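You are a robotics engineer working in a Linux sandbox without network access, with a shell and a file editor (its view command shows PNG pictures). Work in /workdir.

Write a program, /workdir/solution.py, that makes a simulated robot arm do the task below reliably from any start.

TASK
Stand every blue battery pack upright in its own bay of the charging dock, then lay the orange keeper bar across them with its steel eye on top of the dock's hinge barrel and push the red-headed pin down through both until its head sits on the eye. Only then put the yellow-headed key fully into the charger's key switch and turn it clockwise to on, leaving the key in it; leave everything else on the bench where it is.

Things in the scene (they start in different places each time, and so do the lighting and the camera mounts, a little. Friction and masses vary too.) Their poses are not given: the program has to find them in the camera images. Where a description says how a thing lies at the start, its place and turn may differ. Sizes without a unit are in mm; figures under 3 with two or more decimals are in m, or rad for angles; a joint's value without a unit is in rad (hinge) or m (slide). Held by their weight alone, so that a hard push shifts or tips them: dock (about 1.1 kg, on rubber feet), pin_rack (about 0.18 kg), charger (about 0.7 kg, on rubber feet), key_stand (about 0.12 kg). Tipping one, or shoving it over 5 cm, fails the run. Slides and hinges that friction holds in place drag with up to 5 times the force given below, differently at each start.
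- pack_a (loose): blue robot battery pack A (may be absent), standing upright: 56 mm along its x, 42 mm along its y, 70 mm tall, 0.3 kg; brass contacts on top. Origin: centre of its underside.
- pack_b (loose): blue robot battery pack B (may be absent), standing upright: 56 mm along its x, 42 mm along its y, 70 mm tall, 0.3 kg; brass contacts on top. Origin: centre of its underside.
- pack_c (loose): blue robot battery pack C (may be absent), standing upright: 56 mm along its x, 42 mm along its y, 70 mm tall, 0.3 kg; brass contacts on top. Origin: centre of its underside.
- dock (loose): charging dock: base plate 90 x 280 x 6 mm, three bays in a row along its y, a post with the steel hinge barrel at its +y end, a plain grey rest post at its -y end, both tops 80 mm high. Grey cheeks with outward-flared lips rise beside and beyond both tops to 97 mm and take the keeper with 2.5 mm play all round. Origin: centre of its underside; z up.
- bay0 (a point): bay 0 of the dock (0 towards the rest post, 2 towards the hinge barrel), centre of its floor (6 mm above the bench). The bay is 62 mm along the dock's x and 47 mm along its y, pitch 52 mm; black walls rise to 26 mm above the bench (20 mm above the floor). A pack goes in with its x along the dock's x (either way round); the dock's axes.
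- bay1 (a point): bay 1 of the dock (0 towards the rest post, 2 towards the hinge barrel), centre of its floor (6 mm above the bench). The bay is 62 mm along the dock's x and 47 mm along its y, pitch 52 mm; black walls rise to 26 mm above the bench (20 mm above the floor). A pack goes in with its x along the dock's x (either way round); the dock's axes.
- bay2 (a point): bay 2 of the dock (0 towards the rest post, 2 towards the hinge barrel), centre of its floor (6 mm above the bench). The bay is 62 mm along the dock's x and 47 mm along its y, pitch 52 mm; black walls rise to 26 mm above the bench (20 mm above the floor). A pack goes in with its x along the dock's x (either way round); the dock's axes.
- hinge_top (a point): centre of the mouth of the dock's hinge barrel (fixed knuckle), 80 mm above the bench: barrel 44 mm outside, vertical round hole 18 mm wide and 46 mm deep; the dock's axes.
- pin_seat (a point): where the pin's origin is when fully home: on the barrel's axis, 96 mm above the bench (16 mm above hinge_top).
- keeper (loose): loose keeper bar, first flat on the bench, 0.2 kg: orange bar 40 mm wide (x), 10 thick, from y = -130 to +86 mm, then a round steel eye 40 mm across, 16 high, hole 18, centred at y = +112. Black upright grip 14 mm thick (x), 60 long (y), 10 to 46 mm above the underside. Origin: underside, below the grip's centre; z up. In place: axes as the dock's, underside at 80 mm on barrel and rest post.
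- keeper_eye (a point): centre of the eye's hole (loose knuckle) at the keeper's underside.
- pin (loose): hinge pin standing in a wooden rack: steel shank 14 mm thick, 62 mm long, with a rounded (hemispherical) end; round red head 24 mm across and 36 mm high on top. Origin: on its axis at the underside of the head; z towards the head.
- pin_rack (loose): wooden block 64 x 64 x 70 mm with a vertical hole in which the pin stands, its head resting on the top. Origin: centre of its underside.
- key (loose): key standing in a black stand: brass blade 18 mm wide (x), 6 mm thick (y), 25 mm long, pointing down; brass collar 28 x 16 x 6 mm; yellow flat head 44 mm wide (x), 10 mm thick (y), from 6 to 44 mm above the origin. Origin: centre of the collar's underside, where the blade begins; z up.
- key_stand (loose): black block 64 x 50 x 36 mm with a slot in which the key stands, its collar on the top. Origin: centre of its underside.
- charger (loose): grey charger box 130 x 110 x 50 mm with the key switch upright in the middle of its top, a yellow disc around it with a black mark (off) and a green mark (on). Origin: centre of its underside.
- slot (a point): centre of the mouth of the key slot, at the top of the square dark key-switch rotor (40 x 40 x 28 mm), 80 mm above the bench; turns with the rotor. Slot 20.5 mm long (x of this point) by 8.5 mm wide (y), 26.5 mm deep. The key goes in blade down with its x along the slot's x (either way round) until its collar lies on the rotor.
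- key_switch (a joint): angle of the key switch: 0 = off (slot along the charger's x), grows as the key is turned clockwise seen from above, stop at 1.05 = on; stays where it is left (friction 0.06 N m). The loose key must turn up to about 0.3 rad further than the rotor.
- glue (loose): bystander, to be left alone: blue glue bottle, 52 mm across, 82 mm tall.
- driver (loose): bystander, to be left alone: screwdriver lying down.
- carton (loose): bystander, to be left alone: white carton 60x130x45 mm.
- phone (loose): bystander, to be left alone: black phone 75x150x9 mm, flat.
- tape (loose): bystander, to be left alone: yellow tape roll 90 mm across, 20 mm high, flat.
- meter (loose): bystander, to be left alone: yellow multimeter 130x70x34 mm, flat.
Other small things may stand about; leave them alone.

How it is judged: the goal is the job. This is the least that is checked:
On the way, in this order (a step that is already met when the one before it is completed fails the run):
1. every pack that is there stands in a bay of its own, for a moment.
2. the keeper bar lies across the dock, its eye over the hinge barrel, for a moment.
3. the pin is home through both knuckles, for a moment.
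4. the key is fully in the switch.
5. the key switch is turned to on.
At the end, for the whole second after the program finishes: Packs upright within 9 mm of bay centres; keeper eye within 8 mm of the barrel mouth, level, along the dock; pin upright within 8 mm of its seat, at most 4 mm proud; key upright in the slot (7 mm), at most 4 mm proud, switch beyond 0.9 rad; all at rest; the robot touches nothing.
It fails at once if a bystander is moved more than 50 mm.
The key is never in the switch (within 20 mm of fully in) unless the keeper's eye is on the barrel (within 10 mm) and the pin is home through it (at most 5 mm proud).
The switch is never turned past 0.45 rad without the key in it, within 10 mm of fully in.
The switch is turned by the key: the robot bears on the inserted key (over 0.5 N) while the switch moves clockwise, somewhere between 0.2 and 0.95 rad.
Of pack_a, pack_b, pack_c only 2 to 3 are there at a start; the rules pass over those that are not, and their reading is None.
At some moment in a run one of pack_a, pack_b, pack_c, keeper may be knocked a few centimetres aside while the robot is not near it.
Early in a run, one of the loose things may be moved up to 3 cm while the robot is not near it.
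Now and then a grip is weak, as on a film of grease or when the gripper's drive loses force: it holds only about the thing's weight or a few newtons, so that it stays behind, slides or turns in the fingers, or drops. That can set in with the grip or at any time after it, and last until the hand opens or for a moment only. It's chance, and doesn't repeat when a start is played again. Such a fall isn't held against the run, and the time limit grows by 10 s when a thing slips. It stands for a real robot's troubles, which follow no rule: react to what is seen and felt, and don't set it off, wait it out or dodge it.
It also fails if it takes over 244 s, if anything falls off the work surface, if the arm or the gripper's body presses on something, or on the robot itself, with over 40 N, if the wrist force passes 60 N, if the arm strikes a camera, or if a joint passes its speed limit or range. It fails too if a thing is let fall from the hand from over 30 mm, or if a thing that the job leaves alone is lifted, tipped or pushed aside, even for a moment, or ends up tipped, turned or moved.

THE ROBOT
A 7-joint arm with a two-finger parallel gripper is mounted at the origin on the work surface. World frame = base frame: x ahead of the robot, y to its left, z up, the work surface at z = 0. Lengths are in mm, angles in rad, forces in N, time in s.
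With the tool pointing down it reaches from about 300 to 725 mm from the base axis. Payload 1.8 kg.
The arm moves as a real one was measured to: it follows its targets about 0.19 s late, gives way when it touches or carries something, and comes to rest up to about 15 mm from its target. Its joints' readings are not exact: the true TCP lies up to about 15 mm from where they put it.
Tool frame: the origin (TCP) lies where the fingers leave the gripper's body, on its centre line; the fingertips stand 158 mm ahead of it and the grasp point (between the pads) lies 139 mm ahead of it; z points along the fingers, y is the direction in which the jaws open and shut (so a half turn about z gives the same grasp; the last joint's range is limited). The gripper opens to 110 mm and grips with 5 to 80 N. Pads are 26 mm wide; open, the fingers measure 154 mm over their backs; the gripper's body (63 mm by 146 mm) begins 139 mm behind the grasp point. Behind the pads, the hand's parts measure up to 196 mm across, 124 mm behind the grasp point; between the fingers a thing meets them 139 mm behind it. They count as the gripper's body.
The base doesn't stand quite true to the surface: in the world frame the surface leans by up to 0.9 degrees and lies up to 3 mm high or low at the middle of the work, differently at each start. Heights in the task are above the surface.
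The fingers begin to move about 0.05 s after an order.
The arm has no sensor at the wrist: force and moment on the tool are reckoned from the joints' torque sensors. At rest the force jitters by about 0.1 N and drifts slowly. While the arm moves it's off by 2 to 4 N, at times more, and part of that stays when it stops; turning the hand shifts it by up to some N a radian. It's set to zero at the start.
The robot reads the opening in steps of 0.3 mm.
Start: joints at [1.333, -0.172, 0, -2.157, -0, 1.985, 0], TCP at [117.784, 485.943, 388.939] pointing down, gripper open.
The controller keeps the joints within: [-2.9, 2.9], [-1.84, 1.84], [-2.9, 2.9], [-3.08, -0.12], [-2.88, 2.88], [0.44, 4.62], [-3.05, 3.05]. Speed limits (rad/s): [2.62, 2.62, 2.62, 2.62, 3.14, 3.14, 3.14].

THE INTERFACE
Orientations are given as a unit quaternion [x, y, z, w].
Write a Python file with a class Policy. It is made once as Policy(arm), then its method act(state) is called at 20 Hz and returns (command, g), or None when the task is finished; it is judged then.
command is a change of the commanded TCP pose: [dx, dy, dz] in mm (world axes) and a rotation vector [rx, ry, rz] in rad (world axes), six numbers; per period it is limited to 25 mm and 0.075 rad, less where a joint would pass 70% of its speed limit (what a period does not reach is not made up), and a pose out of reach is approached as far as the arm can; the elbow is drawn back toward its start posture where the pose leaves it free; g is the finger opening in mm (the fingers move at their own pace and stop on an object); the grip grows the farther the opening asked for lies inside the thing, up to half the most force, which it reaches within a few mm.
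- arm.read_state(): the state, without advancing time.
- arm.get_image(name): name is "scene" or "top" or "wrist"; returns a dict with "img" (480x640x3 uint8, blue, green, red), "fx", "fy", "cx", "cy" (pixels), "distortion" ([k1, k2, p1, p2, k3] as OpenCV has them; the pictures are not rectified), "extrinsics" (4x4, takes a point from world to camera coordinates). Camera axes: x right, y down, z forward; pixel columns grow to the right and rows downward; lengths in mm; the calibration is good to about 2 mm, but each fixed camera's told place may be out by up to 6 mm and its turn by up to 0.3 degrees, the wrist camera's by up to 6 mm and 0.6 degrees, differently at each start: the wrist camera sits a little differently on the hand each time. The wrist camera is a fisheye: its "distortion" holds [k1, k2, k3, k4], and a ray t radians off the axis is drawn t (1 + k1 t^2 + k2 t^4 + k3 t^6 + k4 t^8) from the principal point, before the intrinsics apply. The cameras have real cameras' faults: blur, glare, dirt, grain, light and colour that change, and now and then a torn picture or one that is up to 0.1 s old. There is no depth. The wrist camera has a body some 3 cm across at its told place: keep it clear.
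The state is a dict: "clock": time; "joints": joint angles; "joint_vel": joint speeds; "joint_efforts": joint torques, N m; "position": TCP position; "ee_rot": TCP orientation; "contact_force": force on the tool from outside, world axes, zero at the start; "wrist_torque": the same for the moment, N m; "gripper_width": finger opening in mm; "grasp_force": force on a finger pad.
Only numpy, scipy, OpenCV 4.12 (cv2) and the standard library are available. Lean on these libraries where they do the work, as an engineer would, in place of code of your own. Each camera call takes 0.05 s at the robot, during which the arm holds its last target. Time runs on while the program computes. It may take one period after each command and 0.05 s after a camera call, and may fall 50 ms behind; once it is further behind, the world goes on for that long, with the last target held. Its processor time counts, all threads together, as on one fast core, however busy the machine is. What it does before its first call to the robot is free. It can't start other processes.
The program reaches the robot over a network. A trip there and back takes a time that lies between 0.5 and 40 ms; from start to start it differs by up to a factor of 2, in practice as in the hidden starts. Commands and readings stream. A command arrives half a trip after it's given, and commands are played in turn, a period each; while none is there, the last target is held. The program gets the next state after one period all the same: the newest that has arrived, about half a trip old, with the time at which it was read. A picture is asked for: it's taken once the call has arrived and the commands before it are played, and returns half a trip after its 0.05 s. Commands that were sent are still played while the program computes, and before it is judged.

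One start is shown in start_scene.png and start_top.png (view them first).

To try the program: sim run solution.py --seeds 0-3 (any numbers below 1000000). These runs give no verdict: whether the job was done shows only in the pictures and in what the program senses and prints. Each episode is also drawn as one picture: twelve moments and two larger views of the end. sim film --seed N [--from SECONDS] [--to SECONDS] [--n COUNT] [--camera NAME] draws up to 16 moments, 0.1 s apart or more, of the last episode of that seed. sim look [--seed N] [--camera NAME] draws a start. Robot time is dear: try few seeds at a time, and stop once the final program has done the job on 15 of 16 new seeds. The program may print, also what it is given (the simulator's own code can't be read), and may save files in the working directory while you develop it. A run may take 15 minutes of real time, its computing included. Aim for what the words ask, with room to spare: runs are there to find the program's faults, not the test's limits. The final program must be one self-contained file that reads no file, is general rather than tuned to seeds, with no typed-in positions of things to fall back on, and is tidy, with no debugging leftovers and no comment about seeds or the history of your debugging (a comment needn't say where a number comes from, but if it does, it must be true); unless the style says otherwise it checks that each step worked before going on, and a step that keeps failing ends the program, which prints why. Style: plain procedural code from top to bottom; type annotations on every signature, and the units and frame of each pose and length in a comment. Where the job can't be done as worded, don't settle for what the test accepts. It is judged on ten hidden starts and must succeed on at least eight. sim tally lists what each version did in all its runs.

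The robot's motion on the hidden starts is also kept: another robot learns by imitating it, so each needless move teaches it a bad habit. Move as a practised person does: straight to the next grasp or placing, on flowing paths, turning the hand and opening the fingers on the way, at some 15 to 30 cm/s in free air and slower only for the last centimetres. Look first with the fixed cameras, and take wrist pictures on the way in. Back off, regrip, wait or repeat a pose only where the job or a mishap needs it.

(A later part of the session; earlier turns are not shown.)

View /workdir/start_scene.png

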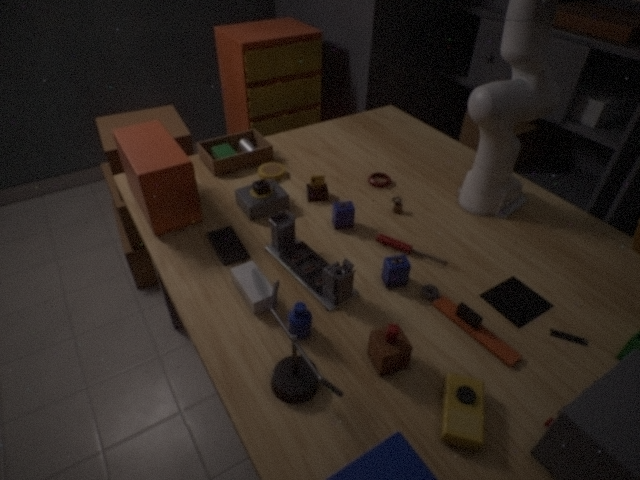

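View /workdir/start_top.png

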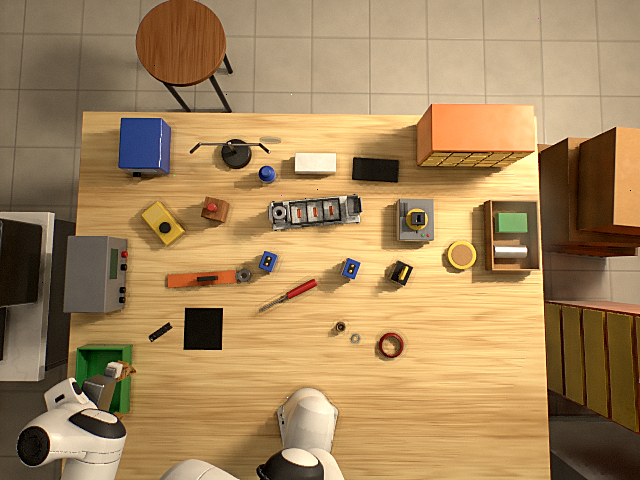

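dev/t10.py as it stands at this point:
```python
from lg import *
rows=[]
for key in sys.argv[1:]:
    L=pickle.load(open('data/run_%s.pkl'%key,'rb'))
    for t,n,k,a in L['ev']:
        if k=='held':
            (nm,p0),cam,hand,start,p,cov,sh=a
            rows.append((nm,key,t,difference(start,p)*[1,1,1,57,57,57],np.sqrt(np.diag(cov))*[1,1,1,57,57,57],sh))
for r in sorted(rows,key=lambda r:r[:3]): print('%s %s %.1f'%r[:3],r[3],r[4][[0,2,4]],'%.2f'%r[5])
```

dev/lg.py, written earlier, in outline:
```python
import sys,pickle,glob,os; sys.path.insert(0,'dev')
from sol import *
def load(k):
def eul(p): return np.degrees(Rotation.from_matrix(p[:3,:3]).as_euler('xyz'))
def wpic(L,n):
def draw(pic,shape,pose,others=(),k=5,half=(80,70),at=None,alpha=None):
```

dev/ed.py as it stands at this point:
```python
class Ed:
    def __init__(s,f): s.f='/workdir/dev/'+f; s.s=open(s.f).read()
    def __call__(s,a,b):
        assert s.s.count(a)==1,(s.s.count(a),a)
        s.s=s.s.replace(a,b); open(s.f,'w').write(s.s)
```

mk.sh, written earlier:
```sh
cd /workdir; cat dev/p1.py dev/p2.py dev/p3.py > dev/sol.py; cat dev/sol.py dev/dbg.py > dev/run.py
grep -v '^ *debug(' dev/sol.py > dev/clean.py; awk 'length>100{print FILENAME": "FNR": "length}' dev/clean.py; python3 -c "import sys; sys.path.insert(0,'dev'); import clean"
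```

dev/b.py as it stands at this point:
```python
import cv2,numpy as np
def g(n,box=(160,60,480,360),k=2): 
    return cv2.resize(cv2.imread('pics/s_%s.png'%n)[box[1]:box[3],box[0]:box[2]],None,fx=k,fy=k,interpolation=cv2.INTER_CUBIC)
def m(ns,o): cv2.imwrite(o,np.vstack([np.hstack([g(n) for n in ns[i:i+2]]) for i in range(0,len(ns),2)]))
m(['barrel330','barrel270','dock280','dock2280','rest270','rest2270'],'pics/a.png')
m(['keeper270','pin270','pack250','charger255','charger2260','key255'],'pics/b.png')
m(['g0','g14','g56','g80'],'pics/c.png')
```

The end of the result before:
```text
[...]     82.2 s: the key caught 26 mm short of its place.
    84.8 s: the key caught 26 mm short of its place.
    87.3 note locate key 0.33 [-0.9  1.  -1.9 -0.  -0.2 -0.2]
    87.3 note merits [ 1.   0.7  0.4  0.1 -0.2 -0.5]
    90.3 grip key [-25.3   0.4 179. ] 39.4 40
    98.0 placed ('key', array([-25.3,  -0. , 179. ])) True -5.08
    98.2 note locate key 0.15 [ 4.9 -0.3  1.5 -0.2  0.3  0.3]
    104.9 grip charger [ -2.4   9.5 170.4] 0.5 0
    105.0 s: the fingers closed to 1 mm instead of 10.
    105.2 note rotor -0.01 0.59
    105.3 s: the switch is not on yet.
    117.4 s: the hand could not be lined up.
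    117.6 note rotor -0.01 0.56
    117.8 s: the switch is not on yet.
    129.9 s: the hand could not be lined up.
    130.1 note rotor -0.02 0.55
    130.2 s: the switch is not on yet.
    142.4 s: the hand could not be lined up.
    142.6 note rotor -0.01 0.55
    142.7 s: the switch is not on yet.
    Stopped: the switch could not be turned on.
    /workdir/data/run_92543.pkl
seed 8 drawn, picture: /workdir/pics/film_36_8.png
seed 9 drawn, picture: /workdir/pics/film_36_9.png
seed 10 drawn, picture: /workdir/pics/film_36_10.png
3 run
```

```bash
cd /workdir && export OMP_NUM_THREADS=1 OPENBLAS_NUM_THREADS=1 && python3 dev/t10.py 92543 74383 36249 | grep -v "pin"; python3 dev/lg.py 92543 106 112 move | cut -c1-150 | awk 'NR%12==0'; python3 - <<'E'
import sys; sys.path.insert(0,'dev')
from lg import *
L=pickle.load(open('data/run_92543.pkl','rb'))
for s in L['steps']:
    if 90<s['state']['clock']<112 and int(s['state']['clock']*20)%20==0: print('%.1f'%s['state']['clock'],np.round(s['state']['joints']*100), difference(tcp_pose(s['state']),s['commanded'])*[1,1,1,57,57,57])
ims=[]
for key,ts in (('74383',(26,27.5,28.5,70,71.5,91)),('36249',(22,23,27.5,28,47,63.5)),('92543',(42,43,89,89.5,95,95.5))):
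    L=load(key); ev=[e for e in L['ev'] if e[2]=='track']
    for t in ts:
        tt,n,k,a=min(ev,key=lambda e:abs(e[0]-t)); pic,hand=wpic(L,n); sh=dict(pin=PIN,key=KEY,dock=DOCK,charger=CHARGER)[a[0][0]]
        im=draw(pic,sh,a[4],k=3,half=(55,65),at=apply(a[4],(0,112,80)) if sh is DOCK else None); ims.append(cv2.putText(im,'%.1f %.2f z%.0f'%(tt,a[6],a[4][2,3]),(5,20),0,.6,(0,0,255),2))
tile(ims,6,'pics/a.png')
E
```

View /workdir/pics/a.png

```text
keeper 36249 5.7 [-0.8 -0.3  2.   0.   1.4  0.2] [0.3 1.6 0.9] 0.68
keeper 36249 6.5 [-1.1 -0.2  2.6 -0.   1.5 -0.2] [0.3 1.6 0.9] 0.67
keeper 36249 6.8 [-1.3 -0.3  2.3  0.   1.1 -0.1] [0.3 1.5 0.9] 0.75
keeper 74383 5.8 [ 0.6 -0.2  3.4 -0.1  1.   0. ] [0.3 1.8 0.9] 0.72
keeper 74383 6.1 [ 1.4 -0.3  5.7 -0.1  2.3  0.1] [0.4 1.9 1. ] 0.70
keeper 74383 6.4 [ 0.9 -0.1  3.1 -0.1  1.2 -0. ] [0.3 1.9 0.9] 0.75
keeper 92543 6.2 [-0.1  0.1  4.7 -0.   4.4  0.4] [0.4 2.1 1.4] 0.71
keeper 92543 7.2 [ 0.  -0.  -1.1  0.  -1.  -0. ] [0.4 1.8 1.2] 0.89
keeper 92543 7.6 [ 0.5  0.1 -1.9 -0.  -0.8 -0. ] [0.4 1.8 1.1] 0.85
key 92543 93.5 [-0.   0.  -0.5 -0.  -0.2  0. ] [1.3 4.8 2.2] 0.09
key 92543 94.4 [ 1.4  0.  14.9 -0.  -3.5  0. ] [1.3 3.9 1.7] 0.18
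key 92543 95.2 [ 0.2  0.   2.4 -0.   0.7 -0. ] [1.3 3.7 1.1] 0.16
106.58 miss  11.1 h   40.8 real   41.1 [ -0.5 -10.2 -40.9   0.7   2.6   3.4] 2 F [1.7 0.2 0.4] v [-0. -0.  0.] w 32.1 g 0 cpu 2
107.18 miss  11.1 h   40.8 real   41.1 [ -0.8 -10.1 -41.2   0.7   2.6   3.4] 2 F [1.7 0.1 0.2] v [-0. -0.  0.] w 32.1 g 0 cpu 9
107.78 miss  11.7 h   40.8 real   39.8 [  0.3 -10.8 -39.8   0.7   2.5   3.4] 2 F [2.1 0.3 0.6] v [-0. -0.  0.] w 32.1 g 0 cpu 3
108.38 miss  11.6 h   40.8 real   40.1 [  0.2 -10.7 -40.    0.7   2.5   3.4] 2 F [1.7 0.3 0.5] v [-0. -0.  0.] w 32.1 g 0 cpu 3
108.98 miss  11.3 h   40.8 real   41.3 [ -0.4 -10.4 -41.3   0.7   2.5   3.4] 2 F [1.7 0.6 0.4] v [-0. -0.  0.] w 32.1 g 0 cpu 8
109.58 miss  11.3 h   40.8 real   41.3 [ -0.4 -10.4 -41.3   0.7   2.5   3.4] 2 F [1.5 0.3 0.5] v [-0. -0.  0.] w 32.1 g 0 cpu 4
110.18 miss  11.8 h   40.8 real   40.4 [  0.5 -10.9 -40.4   0.6   2.4   3.4] 2 F [1.9 0.3 0.7] v [-0. -0.  0.] w 32.1 g 0 cpu 8
110.78 miss  11.8 h   40.8 real   40.4 [  0.5 -10.9 -40.4   0.6   2.4   3.4] 2 F [2.  0.3 0.9] v [-0. -0.  0.] w 32.1 g 0 cpu 7
111.38 miss  11.2 h   40.8 real   41.6 [ -0.5 -10.3 -41.6   0.7   2.6   3.4] 2 F [1.6 1.1 0.2] v [-0. -0.  0.] w 32.1 g 0 cpu 4
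111.98 miss  11.6 h   40.8 real   40.4 [  0.1 -10.7 -40.7   0.6   2.5   3.4] 2 F [1.6 0.6 1. ] v [-0. -0.  0.] w 32.1 g 0 cpu 3
91.0 [ 107.   22.    1. -226.  -95.  211.  -78.] [ -6.4 -12.   69.7  -0.2   0.9   0.1]
92.0 [  84.   -2.  -22. -214.  -46.  189.  -98.] [ 34.3 -69.9  13.9   8.7   0.7 -16.6]
93.0 [  34.   -6.  -47. -214.   -1.  209.  -79.] [-11.4 -50.5   2.1   5.1  -7.1 -18. ]
94.0 [  -7.  -13.  -35. -243.  -14.  277.   13.] [ 13.3  -8.3 -13.2  -3.6  -7.2 -17.4]
95.0 [ -17.   17.  -10. -212. -113.  242.  183.] [ 25.9 -12.8 -20.1  -6.8  -5.3 -12.3]
96.0 [ -15.   26.  -11. -209. -123.  240.  200.] [11.5 -5.5 -8.6 -3.6 -4.4 -8.1]
97.0 [ -15.   28.  -13. -210. -125.  241.  203.] [ 14.3  -4.7 -15.4  -3.6  -4.3  -8.1]
98.0 [ -14.   33.  -15. -209. -132.  245.  209.] [ 13.5  -3.8 -22.7  -2.6  -4.2  -7.9]
99.0 [ -19.   14.  -18. -221. -126.  264.  179.] [-23.  -26.8  10.2   5.2   0.8   6. ]
100.0 [ -44.   14.   -6. -210.   -1.  257.  -11.] [ 56.7 -50.9   7.    5.7  13.4  26.8]
101.0 [ -49.   42.    1. -161.   -1.  209.  -60.] [ 14.4 -39.4  11.    5.3   5.1   7.6]
102.0 [ -50.   44.    1. -162.   -0.  210.  -61.] [ 13.4 -37.5   1.8   3.9   4.2   7.6]
103.0 [ -50.   44.    1. -163.   -0.  212.  -61.] [ 11.7 -37.6   7.5   3.8   4.2   7.5]
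104.0 [ -50.   44.    1. -164.   -0.  213.  -61.] [ 13.  -37.4 -15.8   3.7   4.4   6.7]
105.0 [ -50.   48.    1. -166.   -0.  219.  -61.] [  8.7 -35.6  20.1   4.4   5.5   7.5]
106.0 [ -52.   42.    1. -163.    1.  210.  -71.] [ 18.  -39.8   3.    3.5   4.8   8.1]
107.0 [ -52.   43.    1. -162.    1.  210.  -72.] [ 11.3 -36.2   7.5   3.8   4.8   7.5]
108.0 [ -52.   43.    1. -162.    1.  210.  -72.] [ 12.7 -36.8  12.7   3.8   5.2   7.5]
109.0 [ -52.   43.    1. -162.    1.  210.  -72.] [ 11.1 -35.3  10.9   3.7   5.2   7.5]
110.0 [ -52.   43.    1. -162.    1.  210.  -72.] [ 11.2 -35.5  11.3   3.4   4.7   7.5]
111.0 [ -52.   43.    1. -162.    1.  210.  -72.] [ 14.8 -37.   11.2   3.8   5.4   7.5]
```

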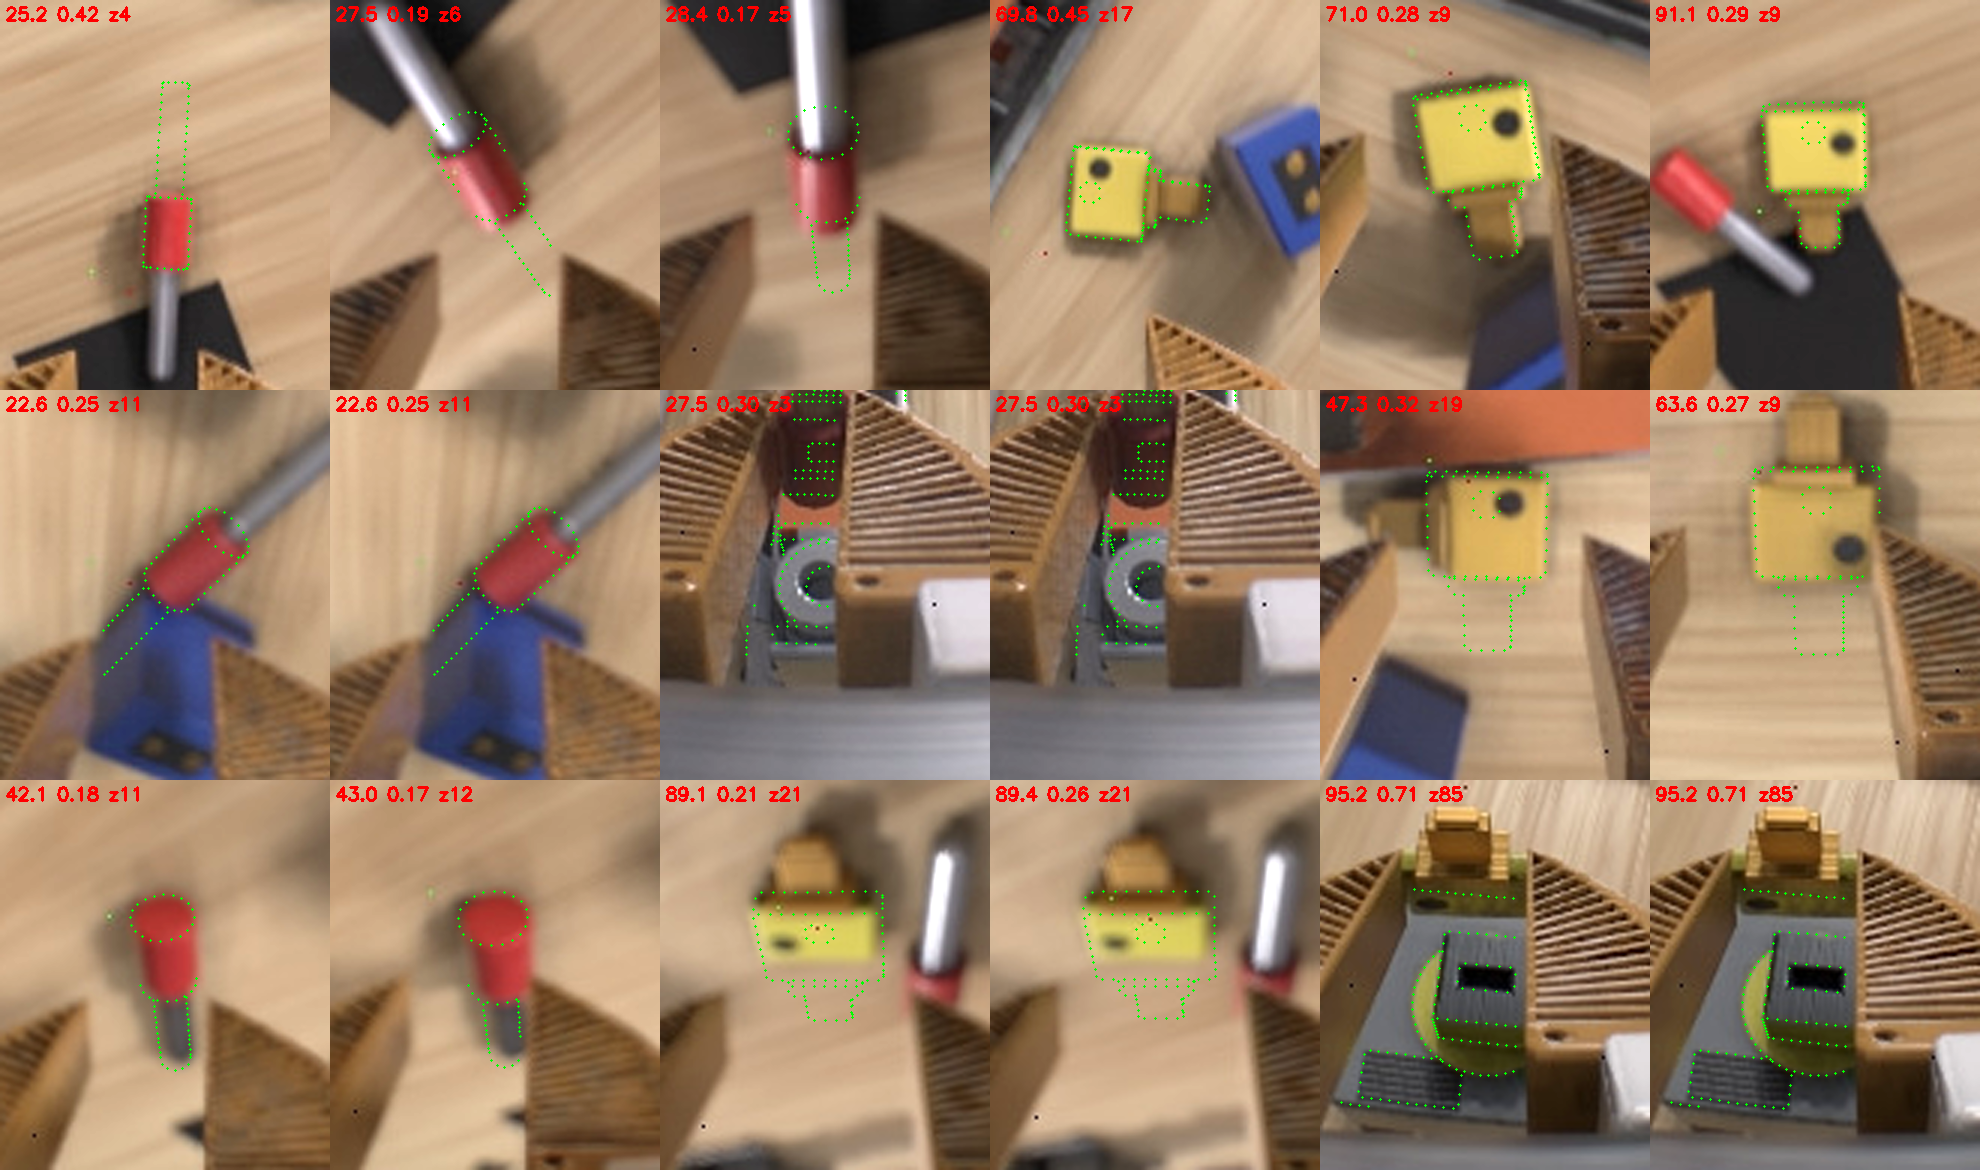

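```bash
cd /workdir && export OMP_NUM_THREADS=1 OPENBLAS_NUM_THREADS=1 && mkdir -p data/inj && cp data/run_{74383,36249,92543}.pkl data/inj/ && for k in 74383 36249 92543; do cp data/run_$k.pkl data/run_i$k.pkl; done; python3 - <<'E'
import sys; sys.path.insert(0,'dev'); from ed import Ed
r=Ed('p1.py')
r("KEY = shape_of(*KEY_SOLIDS, box(18, 6, (-25, 0), BRASS), box(9.5, 10.4, (29, 38.5), BLACK, 0.3))","KEY = shape_of(*KEY_SOLIDS, box(18, 6, (-25, 0), BRASS))")
r("cylinder(0, 0, 23.5, (0, 36), RED)","cylinder(0, 0, 22.8, (0, 36), RED)")
E
sh dev/mk.sh; cat > dev/t14.py <<'E'
from lg import *
np.set_printoptions(precision=2)
TAIL=dict(pin=shape_of(cylinder(0,0,13,(-58,-4),STEEL)),key=shape_of(box(17,6,(-24,0),BRASS),box(27,16,(0,5),BRASS)))
ims=[]
for key,t,name,xy in (('i74383',15.1,'pin',(600,-14)),('i74383',24.5,'pin',(360,287)),('i36249',15.9,'pin',(528,-67)),('i36249',19.8,'pin',(528,-67)),('i92543',15.8,'pin',(700,130)),('i92543',40.8,'pin',(445,295)),
   ('i74383',63.5,'key',(555,145)),('i74383',69,'key',(555,145)),('i36249',41.1,'key',(600,-50)),('i36249',54.9,'key',(480,335)),('i36249',61.3,'key',(505,335)),('i92543',63.9,'key',(475,-385))):
    L=load(key); part=dict(key=KEY_PART,pin=PIN_PART)[name]
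    n=min((i for i,s in enumerate(L['shots']) if s[0]=='wrist'),key=lambda i:abs(L['steps'][min(L['shots'][i][1],len(L['steps'])-1)]['state']['clock']-t))
    pic,hand=wpic(L,n)
    m=survey(pic,Thing(name,part.shape,2*np.pi,nudged(part.fallen[0],3*UP)),[(*xy,50,50)],3)
    mid=pose_of(part.shape.centre[0]); out=[]
    for q in np.arange(0,2*np.pi,np.pi if name=='pin' else np.pi/2):
        p=nudged(m[0][1]@mid,(0,0,0,0,0,q))@np.linalg.inv(mid)
        p,_,sh=fit(pic,part.shape,p,[],np.array([3,3,2,.003,.003,.1]),5)
        full=search(pic,part.shape,p,(2,2),np.zeros(1),2)[0][0]; tl=search(pic,TAIL[name],p,(2,2),np.array([-.06,0,.06]),2)[0][0]
        out.append((tl,full,sh,p))
    print(key,t,name,'%.2f'%m[0][0],[np.array(o[:3]) for o in out])
    ims.append(draw(pic,part.shape,max(out,key=lambda o:o[0])[3],k=3,half=(55,55)))
tile(ims,6,'pics/a.png')
E
python3 dev/t14.py
```

View /workdir/pics/a.png

```text
i74383 15.1 pin 1.21 [array([0.56, 0.85, 0.38]), array([0.2 , 0.76, 0.36])]
i74383 24.5 pin 1.19 [array([0.11, 0.78, 0.44]), array([0.21, 0.74, 0.38])]
i36249 15.9 pin 1.10 [array([0.56, 0.85, 0.4 ]), array([0.39, 0.68, 0.29])]
i36249 19.8 pin 1.20 [array([0.68, 0.78, 0.45]), array([0.56, 0.83, 0.33])]
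i92543 15.8 pin 1.10 [array([0.57, 0.83, 0.31]), array([0.37, 0.69, 0.29])]
i92543 40.8 pin 1.22 [array([0.62, 0.87, 0.45]), array([0.09, 0.76, 0.44])]
i74383 63.5 key 0.94 [array([0.1 , 0.6 , 0.33]), array([-0.03,  0.52,  0.24]), array([0.08, 0.56, 0.43]), array([0.03, 0.49, 0.23])]
i74383 69 key 0.93 [array([-0.04,  0.57,  0.43]), array([-0.02,  0.49,  0.19]), array([0.17, 0.55, 0.38]), array([-0.05,  0.46,  0.3 ])]
i36249 41.1 key 0.73 [array([0.3 , 0.48, 0.31]), array([-0.14,  0.37,  0.24]), array([0.  , 0.39, 0.36]), array([-0.05,  0.41,  0.18])]
i36249 54.9 key 0.74 [array([0.28, 0.49, 0.3 ]), array([-0.08,  0.37,  0.19]), array([-0.03,  0.41,  0.4 ]), array([0.04, 0.4 , 0.2 ])]
i36249 61.3 key 0.82 [array([0.22, 0.52, 0.32]), array([-0.01,  0.36,  0.21]), array([-0.07,  0.44,  0.38]), array([-0.1 ,  0.44,  0.18])]
i92543 63.9 key 1.01 [array([0.31, 0.66, 0.39]), array([-0.01,  0.55,  0.23]), array([-0.  ,  0.61,  0.35]), array([0.06, 0.49, 0.28])]
```

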